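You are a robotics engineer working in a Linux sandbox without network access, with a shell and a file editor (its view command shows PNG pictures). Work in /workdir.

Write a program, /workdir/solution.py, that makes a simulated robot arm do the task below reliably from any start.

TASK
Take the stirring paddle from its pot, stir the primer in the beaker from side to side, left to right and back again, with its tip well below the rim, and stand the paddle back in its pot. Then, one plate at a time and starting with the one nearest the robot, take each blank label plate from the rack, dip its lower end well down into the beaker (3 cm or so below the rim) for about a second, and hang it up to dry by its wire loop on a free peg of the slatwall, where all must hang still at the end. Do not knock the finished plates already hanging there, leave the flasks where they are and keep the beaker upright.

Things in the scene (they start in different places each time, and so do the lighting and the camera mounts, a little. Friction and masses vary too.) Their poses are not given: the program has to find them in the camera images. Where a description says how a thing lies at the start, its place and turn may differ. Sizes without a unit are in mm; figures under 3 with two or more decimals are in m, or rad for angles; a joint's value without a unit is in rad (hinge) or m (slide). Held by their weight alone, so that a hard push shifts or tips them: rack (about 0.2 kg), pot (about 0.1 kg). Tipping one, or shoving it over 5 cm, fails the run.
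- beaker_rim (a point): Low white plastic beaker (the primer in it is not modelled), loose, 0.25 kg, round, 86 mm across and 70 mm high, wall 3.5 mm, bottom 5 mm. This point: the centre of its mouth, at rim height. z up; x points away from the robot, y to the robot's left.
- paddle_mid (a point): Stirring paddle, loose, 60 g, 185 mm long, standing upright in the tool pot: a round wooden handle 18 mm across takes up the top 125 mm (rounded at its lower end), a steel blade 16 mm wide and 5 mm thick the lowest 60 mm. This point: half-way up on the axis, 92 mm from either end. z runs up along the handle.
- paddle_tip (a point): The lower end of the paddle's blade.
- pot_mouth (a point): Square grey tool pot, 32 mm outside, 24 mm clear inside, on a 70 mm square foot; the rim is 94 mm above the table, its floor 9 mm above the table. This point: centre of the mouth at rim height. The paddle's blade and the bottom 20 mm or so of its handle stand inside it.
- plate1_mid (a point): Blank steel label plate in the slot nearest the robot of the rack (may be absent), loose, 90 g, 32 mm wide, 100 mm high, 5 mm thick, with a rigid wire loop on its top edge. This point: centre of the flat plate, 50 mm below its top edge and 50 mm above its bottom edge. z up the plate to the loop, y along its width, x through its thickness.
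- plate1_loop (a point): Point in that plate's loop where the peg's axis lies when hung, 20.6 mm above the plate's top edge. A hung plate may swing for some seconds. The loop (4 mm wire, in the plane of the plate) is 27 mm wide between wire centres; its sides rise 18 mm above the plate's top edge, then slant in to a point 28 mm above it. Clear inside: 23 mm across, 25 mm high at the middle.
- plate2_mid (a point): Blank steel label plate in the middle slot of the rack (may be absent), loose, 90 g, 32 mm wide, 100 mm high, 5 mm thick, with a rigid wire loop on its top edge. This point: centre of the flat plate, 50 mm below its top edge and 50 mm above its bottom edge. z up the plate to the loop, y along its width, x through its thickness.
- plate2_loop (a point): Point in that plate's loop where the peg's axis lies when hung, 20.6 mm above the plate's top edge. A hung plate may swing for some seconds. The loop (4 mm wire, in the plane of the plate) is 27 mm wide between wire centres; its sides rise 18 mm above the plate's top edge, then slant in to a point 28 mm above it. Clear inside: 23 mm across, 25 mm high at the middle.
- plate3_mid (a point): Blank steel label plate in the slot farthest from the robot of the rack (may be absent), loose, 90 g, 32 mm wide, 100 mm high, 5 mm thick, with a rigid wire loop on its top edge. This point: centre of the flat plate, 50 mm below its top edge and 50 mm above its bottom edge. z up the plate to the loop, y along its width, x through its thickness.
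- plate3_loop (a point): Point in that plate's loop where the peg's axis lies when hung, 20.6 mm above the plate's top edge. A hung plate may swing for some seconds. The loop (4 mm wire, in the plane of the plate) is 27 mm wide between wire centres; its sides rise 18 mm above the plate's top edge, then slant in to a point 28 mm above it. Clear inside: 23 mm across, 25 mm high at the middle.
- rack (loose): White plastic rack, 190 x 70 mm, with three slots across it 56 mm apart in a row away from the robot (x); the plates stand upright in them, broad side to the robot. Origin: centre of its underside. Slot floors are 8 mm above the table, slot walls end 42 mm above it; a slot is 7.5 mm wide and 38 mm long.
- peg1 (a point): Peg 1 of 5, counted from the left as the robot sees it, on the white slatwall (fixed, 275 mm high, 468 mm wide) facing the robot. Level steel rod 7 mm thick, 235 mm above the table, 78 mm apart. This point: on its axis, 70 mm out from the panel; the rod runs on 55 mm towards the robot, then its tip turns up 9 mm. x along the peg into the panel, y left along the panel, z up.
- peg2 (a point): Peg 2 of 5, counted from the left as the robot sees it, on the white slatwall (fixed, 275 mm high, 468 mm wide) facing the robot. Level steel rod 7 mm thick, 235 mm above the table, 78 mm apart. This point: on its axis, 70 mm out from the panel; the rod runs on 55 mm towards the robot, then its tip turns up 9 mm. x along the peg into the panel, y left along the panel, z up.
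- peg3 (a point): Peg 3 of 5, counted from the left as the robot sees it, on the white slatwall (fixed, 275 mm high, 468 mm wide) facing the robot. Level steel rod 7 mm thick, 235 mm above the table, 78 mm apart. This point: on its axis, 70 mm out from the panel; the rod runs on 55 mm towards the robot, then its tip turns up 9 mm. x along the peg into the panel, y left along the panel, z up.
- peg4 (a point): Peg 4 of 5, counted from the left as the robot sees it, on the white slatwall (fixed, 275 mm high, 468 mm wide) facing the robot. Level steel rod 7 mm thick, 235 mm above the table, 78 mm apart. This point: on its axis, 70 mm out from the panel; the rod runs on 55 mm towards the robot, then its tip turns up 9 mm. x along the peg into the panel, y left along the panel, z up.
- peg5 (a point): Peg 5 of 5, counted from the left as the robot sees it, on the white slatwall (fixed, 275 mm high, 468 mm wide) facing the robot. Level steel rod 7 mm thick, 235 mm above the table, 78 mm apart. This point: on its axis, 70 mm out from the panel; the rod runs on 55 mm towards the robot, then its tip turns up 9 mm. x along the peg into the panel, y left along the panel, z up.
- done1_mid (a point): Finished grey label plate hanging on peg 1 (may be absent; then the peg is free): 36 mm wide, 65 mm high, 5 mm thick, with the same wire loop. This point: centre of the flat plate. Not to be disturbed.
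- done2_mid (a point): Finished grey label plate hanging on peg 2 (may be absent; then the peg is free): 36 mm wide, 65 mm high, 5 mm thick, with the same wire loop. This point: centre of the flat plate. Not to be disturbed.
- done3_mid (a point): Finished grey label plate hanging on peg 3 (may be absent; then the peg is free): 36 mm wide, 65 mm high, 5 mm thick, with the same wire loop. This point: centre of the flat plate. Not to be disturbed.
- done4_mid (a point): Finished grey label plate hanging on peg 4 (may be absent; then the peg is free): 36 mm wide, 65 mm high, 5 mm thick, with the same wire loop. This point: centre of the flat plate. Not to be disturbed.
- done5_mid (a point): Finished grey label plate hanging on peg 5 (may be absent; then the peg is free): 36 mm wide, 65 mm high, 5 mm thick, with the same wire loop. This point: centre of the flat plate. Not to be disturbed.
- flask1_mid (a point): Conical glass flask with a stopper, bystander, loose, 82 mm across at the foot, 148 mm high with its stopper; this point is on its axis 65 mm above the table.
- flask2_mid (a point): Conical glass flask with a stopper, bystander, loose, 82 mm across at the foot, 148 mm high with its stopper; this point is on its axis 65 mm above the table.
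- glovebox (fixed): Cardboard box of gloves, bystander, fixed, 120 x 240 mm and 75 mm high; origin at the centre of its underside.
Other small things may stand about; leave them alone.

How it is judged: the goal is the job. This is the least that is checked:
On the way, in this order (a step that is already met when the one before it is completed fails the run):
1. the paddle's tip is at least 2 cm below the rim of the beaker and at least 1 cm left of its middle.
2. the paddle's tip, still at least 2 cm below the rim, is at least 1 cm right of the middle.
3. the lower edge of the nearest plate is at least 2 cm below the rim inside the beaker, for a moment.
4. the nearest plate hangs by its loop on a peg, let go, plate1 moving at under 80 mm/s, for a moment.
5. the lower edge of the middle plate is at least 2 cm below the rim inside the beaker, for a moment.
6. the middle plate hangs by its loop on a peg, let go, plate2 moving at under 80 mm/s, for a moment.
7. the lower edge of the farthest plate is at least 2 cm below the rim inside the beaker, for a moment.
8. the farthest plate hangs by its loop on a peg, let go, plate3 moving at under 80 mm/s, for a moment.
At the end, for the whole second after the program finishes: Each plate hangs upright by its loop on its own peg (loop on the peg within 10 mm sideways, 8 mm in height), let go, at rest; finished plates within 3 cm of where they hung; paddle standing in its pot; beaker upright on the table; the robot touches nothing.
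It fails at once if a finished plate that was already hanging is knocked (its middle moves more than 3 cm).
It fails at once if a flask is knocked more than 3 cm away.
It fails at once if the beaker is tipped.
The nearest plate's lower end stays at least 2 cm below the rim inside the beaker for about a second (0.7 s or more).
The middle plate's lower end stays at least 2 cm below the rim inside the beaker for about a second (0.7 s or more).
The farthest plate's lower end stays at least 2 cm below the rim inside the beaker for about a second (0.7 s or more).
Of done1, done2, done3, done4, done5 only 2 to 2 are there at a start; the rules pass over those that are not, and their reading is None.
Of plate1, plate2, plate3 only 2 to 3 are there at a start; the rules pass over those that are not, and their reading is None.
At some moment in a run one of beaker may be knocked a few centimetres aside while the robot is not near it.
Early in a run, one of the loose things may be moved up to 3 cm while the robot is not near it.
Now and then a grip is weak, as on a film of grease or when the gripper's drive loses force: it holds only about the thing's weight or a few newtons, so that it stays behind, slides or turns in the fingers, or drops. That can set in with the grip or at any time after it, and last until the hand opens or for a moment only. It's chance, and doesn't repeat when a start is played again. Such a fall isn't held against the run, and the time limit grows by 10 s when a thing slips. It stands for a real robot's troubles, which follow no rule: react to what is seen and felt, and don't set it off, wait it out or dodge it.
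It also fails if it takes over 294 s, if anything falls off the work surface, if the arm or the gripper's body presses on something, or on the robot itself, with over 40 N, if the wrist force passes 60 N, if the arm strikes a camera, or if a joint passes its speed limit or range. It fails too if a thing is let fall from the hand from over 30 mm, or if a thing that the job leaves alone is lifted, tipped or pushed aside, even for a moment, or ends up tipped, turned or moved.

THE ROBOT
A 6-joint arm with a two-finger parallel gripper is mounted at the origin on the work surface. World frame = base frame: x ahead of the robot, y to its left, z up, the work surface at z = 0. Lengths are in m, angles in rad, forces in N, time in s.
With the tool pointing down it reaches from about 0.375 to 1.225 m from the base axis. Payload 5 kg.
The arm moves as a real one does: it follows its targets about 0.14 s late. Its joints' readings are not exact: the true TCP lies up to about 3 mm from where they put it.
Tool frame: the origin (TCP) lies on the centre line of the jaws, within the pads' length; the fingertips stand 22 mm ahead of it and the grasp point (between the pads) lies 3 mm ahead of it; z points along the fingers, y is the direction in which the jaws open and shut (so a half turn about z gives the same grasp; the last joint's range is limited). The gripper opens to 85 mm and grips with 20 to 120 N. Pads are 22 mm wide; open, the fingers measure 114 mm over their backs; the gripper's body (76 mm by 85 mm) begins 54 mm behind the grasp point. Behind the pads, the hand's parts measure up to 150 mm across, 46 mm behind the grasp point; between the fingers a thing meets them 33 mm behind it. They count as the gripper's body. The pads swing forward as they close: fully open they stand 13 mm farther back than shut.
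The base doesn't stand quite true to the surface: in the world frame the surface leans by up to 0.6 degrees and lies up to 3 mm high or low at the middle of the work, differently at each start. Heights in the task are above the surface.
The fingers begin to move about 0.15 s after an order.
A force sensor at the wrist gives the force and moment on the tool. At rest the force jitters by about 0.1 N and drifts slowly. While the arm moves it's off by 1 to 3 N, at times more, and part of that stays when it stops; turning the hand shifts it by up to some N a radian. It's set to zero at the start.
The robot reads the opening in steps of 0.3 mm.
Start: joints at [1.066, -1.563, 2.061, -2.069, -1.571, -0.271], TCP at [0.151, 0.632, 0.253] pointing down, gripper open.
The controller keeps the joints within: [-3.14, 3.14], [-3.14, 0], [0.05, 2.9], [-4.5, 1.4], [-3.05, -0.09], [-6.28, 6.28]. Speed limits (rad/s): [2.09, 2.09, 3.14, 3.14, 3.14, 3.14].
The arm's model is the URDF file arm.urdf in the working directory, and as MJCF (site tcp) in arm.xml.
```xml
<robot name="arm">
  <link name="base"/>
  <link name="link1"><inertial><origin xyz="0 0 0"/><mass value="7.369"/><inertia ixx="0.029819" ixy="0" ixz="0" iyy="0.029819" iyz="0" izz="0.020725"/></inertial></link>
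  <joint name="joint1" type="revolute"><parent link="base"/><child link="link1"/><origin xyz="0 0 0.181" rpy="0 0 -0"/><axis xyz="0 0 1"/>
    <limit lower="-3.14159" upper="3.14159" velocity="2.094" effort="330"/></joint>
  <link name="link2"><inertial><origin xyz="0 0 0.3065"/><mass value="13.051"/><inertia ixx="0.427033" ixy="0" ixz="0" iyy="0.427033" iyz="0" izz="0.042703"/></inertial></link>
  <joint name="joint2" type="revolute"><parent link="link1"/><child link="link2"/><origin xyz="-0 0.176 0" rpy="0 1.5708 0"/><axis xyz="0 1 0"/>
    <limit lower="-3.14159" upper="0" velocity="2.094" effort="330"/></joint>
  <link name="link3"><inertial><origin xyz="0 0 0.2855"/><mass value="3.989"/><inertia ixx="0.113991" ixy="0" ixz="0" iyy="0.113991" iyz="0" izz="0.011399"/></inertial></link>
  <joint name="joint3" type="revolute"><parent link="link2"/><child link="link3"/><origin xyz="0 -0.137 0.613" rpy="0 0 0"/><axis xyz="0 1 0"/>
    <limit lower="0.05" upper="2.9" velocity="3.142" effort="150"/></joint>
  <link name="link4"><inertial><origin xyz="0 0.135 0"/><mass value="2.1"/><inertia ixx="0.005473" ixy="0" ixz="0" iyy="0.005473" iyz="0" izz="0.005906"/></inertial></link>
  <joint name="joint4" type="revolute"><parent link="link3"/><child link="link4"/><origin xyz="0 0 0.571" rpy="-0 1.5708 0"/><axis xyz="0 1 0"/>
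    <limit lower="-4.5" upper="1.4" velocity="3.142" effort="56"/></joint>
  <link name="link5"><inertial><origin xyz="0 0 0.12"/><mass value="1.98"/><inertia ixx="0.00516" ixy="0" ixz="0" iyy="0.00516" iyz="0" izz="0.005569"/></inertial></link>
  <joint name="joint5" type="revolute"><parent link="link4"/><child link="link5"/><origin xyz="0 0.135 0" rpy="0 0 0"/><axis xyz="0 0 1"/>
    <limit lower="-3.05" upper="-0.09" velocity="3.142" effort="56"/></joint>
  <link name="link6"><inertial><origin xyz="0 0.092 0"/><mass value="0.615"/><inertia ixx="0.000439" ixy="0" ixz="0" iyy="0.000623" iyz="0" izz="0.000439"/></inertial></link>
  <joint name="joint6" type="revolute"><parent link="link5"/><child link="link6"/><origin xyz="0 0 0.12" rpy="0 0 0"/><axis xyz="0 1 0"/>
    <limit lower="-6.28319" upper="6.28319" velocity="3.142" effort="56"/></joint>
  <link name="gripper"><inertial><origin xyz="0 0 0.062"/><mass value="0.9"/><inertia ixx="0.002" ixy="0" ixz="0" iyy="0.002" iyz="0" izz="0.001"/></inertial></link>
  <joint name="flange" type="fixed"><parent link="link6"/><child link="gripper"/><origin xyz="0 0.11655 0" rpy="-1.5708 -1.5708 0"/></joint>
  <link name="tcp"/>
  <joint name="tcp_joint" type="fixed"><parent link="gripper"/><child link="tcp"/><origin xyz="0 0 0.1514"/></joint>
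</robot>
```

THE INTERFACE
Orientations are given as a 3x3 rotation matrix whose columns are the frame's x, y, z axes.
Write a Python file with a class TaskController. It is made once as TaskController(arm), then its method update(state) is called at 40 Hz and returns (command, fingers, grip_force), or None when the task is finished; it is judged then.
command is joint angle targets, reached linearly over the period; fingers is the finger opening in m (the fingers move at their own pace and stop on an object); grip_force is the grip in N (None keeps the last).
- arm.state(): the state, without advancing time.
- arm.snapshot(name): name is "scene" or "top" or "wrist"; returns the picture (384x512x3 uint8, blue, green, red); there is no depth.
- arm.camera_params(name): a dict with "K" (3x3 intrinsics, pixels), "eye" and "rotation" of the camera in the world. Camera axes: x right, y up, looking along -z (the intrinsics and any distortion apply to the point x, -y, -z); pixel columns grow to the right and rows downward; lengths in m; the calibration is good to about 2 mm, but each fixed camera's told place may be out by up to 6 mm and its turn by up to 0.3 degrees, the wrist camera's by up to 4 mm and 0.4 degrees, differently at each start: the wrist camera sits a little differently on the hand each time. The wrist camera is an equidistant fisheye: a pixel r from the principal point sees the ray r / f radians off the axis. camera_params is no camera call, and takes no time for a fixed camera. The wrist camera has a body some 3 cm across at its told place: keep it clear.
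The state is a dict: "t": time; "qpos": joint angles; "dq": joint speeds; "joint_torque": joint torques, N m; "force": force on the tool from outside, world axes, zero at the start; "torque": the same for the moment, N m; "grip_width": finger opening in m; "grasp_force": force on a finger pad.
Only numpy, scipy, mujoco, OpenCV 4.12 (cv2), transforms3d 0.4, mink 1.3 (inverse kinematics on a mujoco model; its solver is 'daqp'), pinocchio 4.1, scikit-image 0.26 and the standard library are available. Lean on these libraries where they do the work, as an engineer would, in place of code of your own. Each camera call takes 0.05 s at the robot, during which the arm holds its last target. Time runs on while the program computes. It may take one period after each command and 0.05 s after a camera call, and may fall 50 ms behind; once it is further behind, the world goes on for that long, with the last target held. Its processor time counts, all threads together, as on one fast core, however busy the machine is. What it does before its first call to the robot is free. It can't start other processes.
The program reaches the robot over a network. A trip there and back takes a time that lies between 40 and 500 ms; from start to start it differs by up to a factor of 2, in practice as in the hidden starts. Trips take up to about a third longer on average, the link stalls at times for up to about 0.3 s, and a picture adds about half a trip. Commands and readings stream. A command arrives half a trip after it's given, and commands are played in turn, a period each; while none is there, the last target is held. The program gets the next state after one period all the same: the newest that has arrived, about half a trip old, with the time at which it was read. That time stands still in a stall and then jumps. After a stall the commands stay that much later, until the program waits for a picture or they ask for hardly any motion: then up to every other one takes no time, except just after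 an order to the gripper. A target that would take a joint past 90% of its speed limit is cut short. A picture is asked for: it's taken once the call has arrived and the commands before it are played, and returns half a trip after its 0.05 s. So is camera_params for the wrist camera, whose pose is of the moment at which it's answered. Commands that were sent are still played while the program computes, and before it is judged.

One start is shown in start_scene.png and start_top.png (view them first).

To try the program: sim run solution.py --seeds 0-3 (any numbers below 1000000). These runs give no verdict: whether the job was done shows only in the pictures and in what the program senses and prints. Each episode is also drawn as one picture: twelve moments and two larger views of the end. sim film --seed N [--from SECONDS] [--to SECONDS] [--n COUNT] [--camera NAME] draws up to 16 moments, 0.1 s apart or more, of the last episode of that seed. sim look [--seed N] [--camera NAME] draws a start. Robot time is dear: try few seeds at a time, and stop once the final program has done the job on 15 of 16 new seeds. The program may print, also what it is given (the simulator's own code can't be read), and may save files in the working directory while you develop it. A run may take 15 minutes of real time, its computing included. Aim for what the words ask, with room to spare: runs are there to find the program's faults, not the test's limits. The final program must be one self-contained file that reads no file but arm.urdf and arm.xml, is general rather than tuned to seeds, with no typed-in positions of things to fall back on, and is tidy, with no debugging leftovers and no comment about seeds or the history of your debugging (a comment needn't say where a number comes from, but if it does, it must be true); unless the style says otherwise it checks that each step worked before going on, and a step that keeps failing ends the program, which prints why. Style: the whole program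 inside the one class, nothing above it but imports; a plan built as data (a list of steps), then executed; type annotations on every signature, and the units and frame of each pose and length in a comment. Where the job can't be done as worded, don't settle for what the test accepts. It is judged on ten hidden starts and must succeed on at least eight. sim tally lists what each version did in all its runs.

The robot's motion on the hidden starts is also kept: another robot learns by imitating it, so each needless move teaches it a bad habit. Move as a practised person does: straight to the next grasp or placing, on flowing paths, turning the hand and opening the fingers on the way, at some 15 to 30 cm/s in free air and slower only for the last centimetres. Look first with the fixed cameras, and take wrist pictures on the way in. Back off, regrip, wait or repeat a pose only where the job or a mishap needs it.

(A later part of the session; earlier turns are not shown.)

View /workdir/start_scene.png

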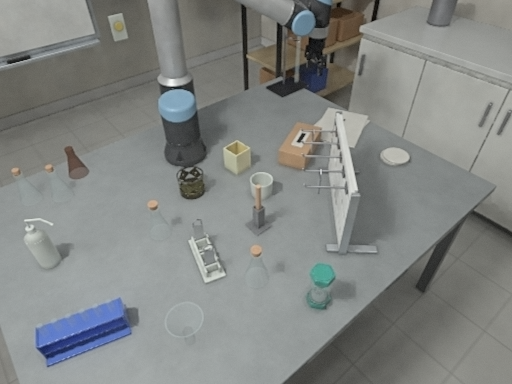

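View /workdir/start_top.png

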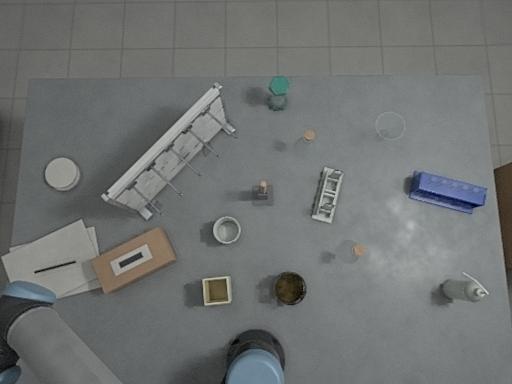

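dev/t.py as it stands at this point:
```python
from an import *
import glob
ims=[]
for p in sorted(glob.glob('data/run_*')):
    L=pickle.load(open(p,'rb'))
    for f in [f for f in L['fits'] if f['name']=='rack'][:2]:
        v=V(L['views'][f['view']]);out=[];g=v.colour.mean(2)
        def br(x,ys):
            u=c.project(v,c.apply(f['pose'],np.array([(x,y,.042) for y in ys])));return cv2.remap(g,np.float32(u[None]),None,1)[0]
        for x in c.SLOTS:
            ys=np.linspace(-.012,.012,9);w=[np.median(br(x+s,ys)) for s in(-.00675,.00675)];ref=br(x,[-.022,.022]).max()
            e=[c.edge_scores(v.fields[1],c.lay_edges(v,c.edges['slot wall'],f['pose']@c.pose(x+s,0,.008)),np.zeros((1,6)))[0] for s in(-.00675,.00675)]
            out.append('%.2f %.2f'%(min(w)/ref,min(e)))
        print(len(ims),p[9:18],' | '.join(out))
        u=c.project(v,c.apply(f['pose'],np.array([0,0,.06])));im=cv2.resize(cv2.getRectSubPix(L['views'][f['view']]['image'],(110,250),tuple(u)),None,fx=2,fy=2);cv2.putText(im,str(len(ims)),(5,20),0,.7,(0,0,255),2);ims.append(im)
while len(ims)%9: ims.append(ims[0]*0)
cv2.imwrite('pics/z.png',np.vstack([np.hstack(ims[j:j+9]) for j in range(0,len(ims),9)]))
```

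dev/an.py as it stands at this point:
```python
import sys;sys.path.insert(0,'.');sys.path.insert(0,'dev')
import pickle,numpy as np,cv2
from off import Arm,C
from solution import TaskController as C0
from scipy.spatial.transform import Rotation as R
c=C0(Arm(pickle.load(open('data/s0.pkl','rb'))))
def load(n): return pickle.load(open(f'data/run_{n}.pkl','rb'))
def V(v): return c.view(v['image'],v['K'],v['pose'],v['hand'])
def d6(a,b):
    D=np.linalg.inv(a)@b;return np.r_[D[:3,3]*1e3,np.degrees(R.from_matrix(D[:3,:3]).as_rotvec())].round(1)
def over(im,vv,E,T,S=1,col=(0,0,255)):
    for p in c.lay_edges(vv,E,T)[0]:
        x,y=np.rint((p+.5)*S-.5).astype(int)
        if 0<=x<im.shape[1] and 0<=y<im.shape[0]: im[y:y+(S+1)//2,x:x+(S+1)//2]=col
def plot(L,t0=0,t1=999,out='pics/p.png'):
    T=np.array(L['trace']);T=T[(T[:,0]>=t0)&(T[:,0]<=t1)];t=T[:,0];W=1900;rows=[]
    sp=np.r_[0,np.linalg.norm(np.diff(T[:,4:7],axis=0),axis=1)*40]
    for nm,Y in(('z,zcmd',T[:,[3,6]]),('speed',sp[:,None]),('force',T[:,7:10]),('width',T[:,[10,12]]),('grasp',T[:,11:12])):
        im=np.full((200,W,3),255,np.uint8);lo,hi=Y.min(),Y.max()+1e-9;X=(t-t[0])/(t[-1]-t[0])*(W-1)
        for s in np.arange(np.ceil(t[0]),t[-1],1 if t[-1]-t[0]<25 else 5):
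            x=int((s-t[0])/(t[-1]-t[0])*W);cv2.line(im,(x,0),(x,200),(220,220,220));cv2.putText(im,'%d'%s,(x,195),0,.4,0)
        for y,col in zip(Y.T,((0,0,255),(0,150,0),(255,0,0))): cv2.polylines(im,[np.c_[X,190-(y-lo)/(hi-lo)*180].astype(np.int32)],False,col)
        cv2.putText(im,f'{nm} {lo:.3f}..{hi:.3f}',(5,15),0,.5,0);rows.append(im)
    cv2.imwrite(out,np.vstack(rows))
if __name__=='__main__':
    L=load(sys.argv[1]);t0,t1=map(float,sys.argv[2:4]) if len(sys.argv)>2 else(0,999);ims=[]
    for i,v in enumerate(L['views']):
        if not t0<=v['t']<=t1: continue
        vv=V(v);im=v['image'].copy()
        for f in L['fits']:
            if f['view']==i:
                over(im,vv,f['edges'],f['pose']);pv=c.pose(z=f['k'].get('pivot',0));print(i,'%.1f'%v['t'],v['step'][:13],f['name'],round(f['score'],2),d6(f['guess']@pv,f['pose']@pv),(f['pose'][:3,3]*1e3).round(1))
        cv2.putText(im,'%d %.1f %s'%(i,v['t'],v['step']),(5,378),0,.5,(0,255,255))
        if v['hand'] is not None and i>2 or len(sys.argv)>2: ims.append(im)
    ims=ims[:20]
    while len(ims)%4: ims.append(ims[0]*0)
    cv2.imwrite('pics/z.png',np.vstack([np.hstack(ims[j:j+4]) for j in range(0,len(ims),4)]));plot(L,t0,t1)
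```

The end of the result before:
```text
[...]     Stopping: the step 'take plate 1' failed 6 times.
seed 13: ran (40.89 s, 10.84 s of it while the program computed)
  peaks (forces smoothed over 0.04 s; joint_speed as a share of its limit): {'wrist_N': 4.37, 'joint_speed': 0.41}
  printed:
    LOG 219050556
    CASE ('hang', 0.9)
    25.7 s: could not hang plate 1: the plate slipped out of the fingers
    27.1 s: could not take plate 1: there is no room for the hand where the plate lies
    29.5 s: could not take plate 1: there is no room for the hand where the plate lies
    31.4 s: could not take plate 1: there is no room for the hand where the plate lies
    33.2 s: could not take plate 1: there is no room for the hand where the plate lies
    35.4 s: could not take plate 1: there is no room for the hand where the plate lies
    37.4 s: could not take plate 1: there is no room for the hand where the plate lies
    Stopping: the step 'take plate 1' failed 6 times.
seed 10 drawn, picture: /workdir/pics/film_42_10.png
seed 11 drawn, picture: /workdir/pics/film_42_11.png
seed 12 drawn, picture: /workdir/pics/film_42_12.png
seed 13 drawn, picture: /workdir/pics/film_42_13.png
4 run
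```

```bash
cd /workdir; python dev/an.py 219050558 5 20; cp pics/z.png pics/z1.png; python dev/an.py 219050555 21 40;  cp pics/z.png pics/z2.png
cat > dev/rec.py <<'E'
from an import *
ims=[]
for n in sys.argv[1:]:
  L=load(n)
  for i,v in enumerate(L['views']):
    fs=[f for f in L['fits'] if f['view']==i and f['name'].startswith('fallen')]
    if fs:
        f=max(fs,key=lambda f:f['score']);im=v['image'].copy();over(im,V(v),f['edges'],f['pose'])
        print(n,i,'%.1f'%v['t'],sorted([round(f['score'],2) for f in fs])[::-1][:8],(f['pose'][:3,3]*1e3).round(),'z axis',f['pose'][:3,2].round(2))
        cv2.putText(im,'%s %d %.1f %.2f'%(n,i,v['t'],f['score']),(5,378),0,.5,(0,255,255));ims.append(im)
ims=ims[:16]
while len(ims)%4: ims.append(ims[0]*0)
cv2.imwrite('pics/z.png',np.vstack([np.hstack(ims[j:j+4]) for j in range(0,len(ims),4)]))
E
python dev/rec.py 219050550 219050556; python -c "
import cv2,numpy as np
cv2.imwrite('pics/z1.png',np.vstack([cv2.imread('pics/z1.png'),cv2.imread('pics/z2.png')]))"
```

View /workdir/pics/z.png

View /workdir/pics/z1.png

```text
4 5.8 take the padd handle top 0.86 [-2.4  3.2 -2.4  0.   0.   0. ] [594.8 -70.6   6.6]
4 5.8 take the padd pot 0.33 [-0.8  0.6  0.4  0.   0.  -6.2] [594.  -69.9  -2. ]
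5 9.3 stir paddle 0.72 [-2.2  0.   0.1 -0.  -0.8 -0. ] [432.5  42.1 115.1]
5 9.3 stir paddle 0.72 [-2.5 -0.  12.8 -0.  -1.  -0. ] [432.7  42.1 114.8]
5 9.3 stir beaker 0.67 [-0.9 -1.7  4.9  0.   0.   0. ] [453.1  42.3  74.9]
6 14.1 stand the pad paddle 0.28 [ 2.3  0.   1.6 -0.  -2.  -0. ] [580.  -70.9 133.6]
6 14.1 stand the pad paddle 0.43 [ 9.6  0.  -0.6  0.   1.4 -0. ] [577.3 -71.2 118.3]
6 14.1 stand the pad pot 0.56 [0.1 0.  0.1 0.  0.  1.6] [594.2 -69.9  -1.9]
8 21.9 dip plate 1 plate 0.59 [-1.1  0.   0.   0.  -0.1 -0. ] [408.   46.4 111.9]
8 21.9 dip plate 1 plate 0.59 [-1.2 -0.  12.9  0.  -0.2 -0. ] [408.   46.4 111.8]
8 21.9 dip plate 1 beaker 0.62 [0.1 0.3 3.  0.  0.  0. ] [430.5  41.8  70. ]
9 25.6 hang plate 1 pegs 0.59 [-4.   2.2 -1.2 -0.2  0.   0.2] [592.8 263.8 231.3]
9 25.6 hang plate 1 plate 0.14 [-1.9  0.   2.2 -0.  -0.1 -0. ] [571.7 147.8 130.2]
9 25.6 hang plate 1 plate 0.39 [  2.7   0.  -23.9   0.  -10.5  -0. ] [590.4 161.6  92.8]
10 29.3 hang plate 1 plate 0.55 [ 1.9  0.8  3.7  1.   9.3 -1.2] [621.3 190.4 110.2]
219050550 8 23.0 [0.53, 0.51, 0.39, 0.39, 0.37, 0.37, 0.36, 0.35] [ 483. -124.   -2.] z axis [-0.18  0.98  0.  ]
219050550 9 25.3 [0.54, 0.44, 0.41, 0.38, 0.38, 0.38, 0.36, 0.32] [ 484. -123.   -2.] z axis [-0.18  0.98  0.  ]
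219050550 10 27.1 [0.65, 0.53, 0.5, 0.43, 0.39, 0.38, 0.36, 0.31] [491.  45.  -1.] z axis [ 0.06 -0.41  0.91]
219050550 11 31.7 [0.31] [477.  49.   3.] z axis [ 0.11 -0.42  0.9 ]
219050550 12 39.1 [0.63, 0.58, 0.55, 0.49, 0.47, 0.46, 0.46, 0.41] [ 480. -123.   -1.] z axis [-0.18  0.98 -0.  ]
219050550 13 41.6 [0.63, 0.54, 0.47, 0.39, 0.39, 0.35, 0.32, 0.31] [488.  43.  -1.] z axis [ 0.05 -0.4   0.91]
219050550 14 46.1 [0.18] [472.  40.  -2.] z axis [ 0.16 -0.36  0.92]
219050550 15 48.6 [0.61, 0.55, 0.54, 0.48, 0.47, 0.46, 0.41, 0.41] [ 481. -123.   -2.] z axis [-0.18  0.98 -0.  ]
219050556 9 27.1 [0.65, 0.48, 0.41, 0.4, 0.4, 0.38, 0.37, 0.35] [544. 201.  -1.] z axis [0.45 0.89 0.  ]
219050556 10 29.5 [0.72, 0.56, 0.53, 0.52, 0.48, 0.46, 0.43, 0.41] [544. 202.  -1.] z axis [0.45 0.89 0.  ]
219050556 11 31.4 [0.7, 0.53, 0.52, 0.51, 0.49, 0.48, 0.47, 0.46] [544. 202.  -1.] z axis [0.45 0.89 0.  ]
219050556 12 33.2 [0.72, 0.55, 0.52, 0.48, 0.48, 0.46, 0.42, 0.41] [544. 202.  -1.] z axis [0.45 0.89 0.  ]
219050556 13 35.4 [0.71, 0.55, 0.52, 0.48, 0.45, 0.43, 0.42, 0.41] [544. 201.  -1.] z axis [0.45 0.89 0.  ]
219050556 14 37.4 [0.72, 0.58, 0.53, 0.48, 0.46, 0.43, 0.43, 0.42] [544. 201.  -1.] z axis [0.45 0.89 0.  ]
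```

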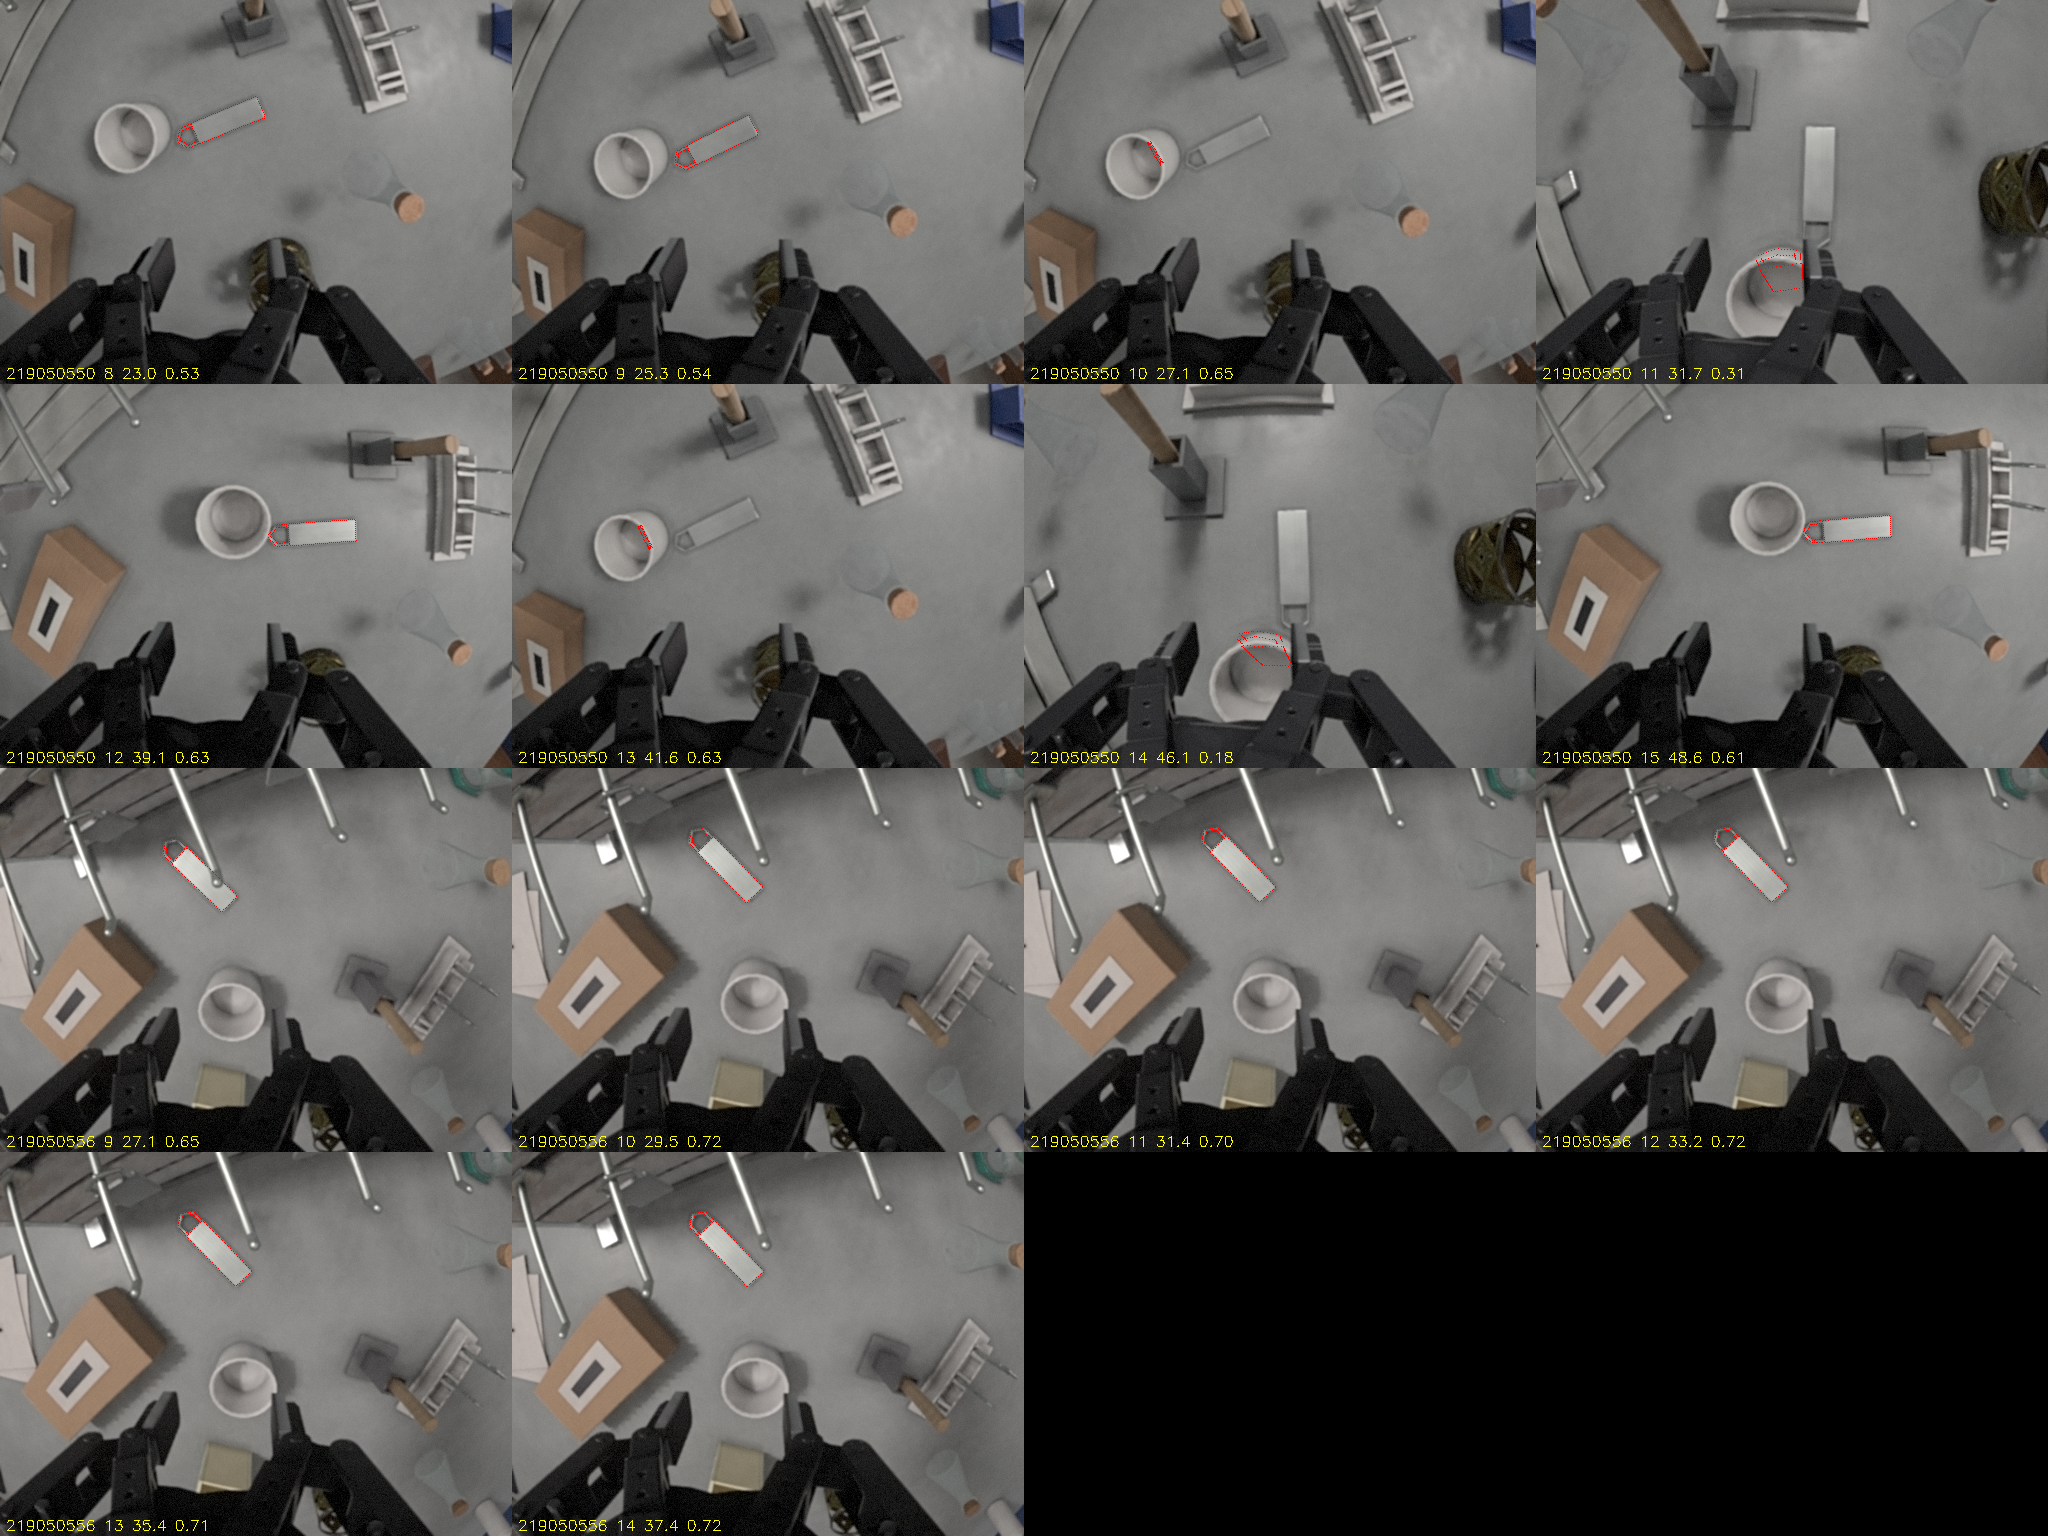

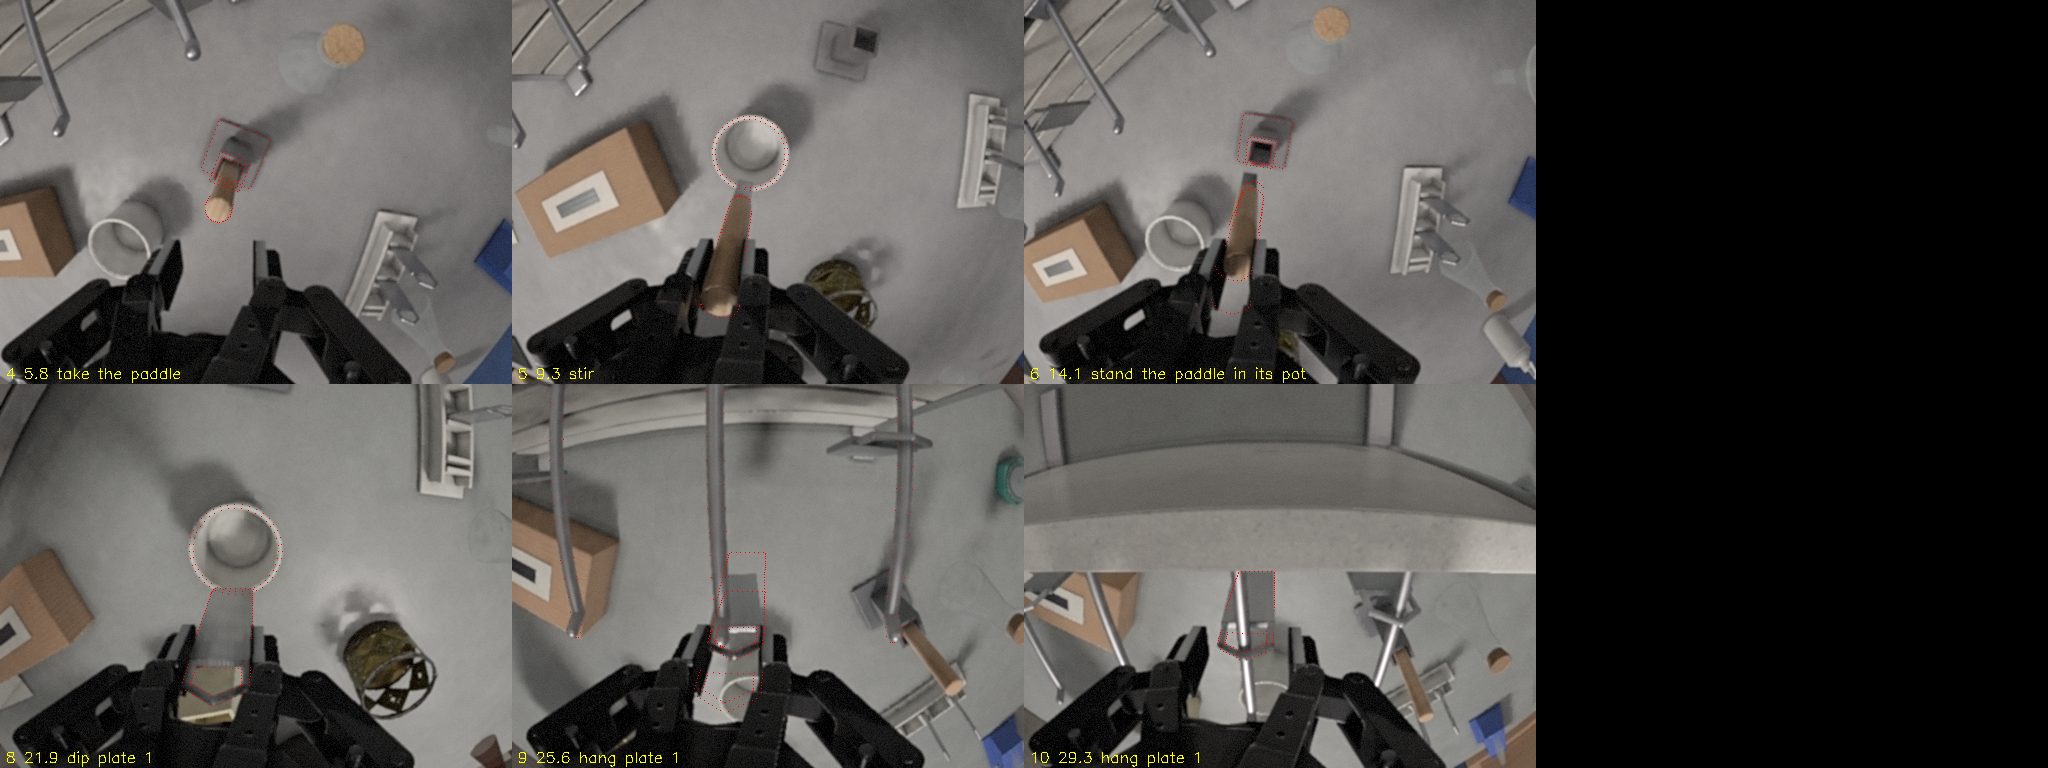

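```bash
cd /workdir; cat > dev/t.py <<'E'
from an import *
L=load(219050558);f=[f for f in L['fits'] if f['view']==6 and f['name']=='paddle'][0];v=V(L['views'][6]);w=c.wood_view(v)
line,arc=c.line,c.arc
E2=np.vstack([arc(9,185,14,True,np.pi/2,3*np.pi/2),arc(9,67,10,True,-1.2,1.2)]+[line([(0,s*9,70),(0,s*9,150)],5,bright=(0,-s,0)) for s in(-1,1)])
ims=[]
for E in(c.edges['paddle'],E2):
  for z in(0,-.01,-.02,-.03,-.04):
    T,q=c.fit(w,E,f['guess']@c.pose(z=z),(.008,0,.005,0,.25,0),.168,1500);print(z,round(q,2),d6(f['guess']@c.pose(z=.168),T@c.pose(z=.168)))
    if z==-.03:
        for src in (L['views'][6]['image'],cv2.cvtColor(np.uint8(np.clip(c.woodiness(v)*400+50,0,255)),8)):
            im=cv2.resize(src,None,fx=4,fy=4,interpolation=2);over(im,v,E,T,4);ims.append(im[640:1280,720:1100])
cv2.imwrite('pics/z.png',np.hstack(ims))
E
python dev/t.py
```

View /workdir/pics/z.png

```text
0 0.4 [ 4.   0.   3.4 -0.  -4.1 -0. ]
-0.01 0.43 [ 10.4  -0.  -11.2   0.    1.8  -0. ]
-0.02 0.4 [  6.2  -0.  -19.5  -0.   -0.3  -0. ]
-0.03 0.36 [  2.3  -0.  -25.3  -0.   -1.1  -0. ]
-0.04 0.28 [ -5.6   0.  -36.8  -0.   -2.6  -0. ]
0 0.47 [ 2.8  0.   2.2 -0.  -4.6 -0. ]
-0.01 0.49 [ 10.5   0.  -10.8   0.    1.7  -0. ]
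-0.02 0.45 [  5.4   0.  -21.2  -0.   -2.5  -0. ]
-0.03 0.41 [  2.1   0.  -27.4  -0.  -10.2  -0. ]
-0.04 0.33 [  9.1   0.  -38.   -0.   -4.   -0. ]
```

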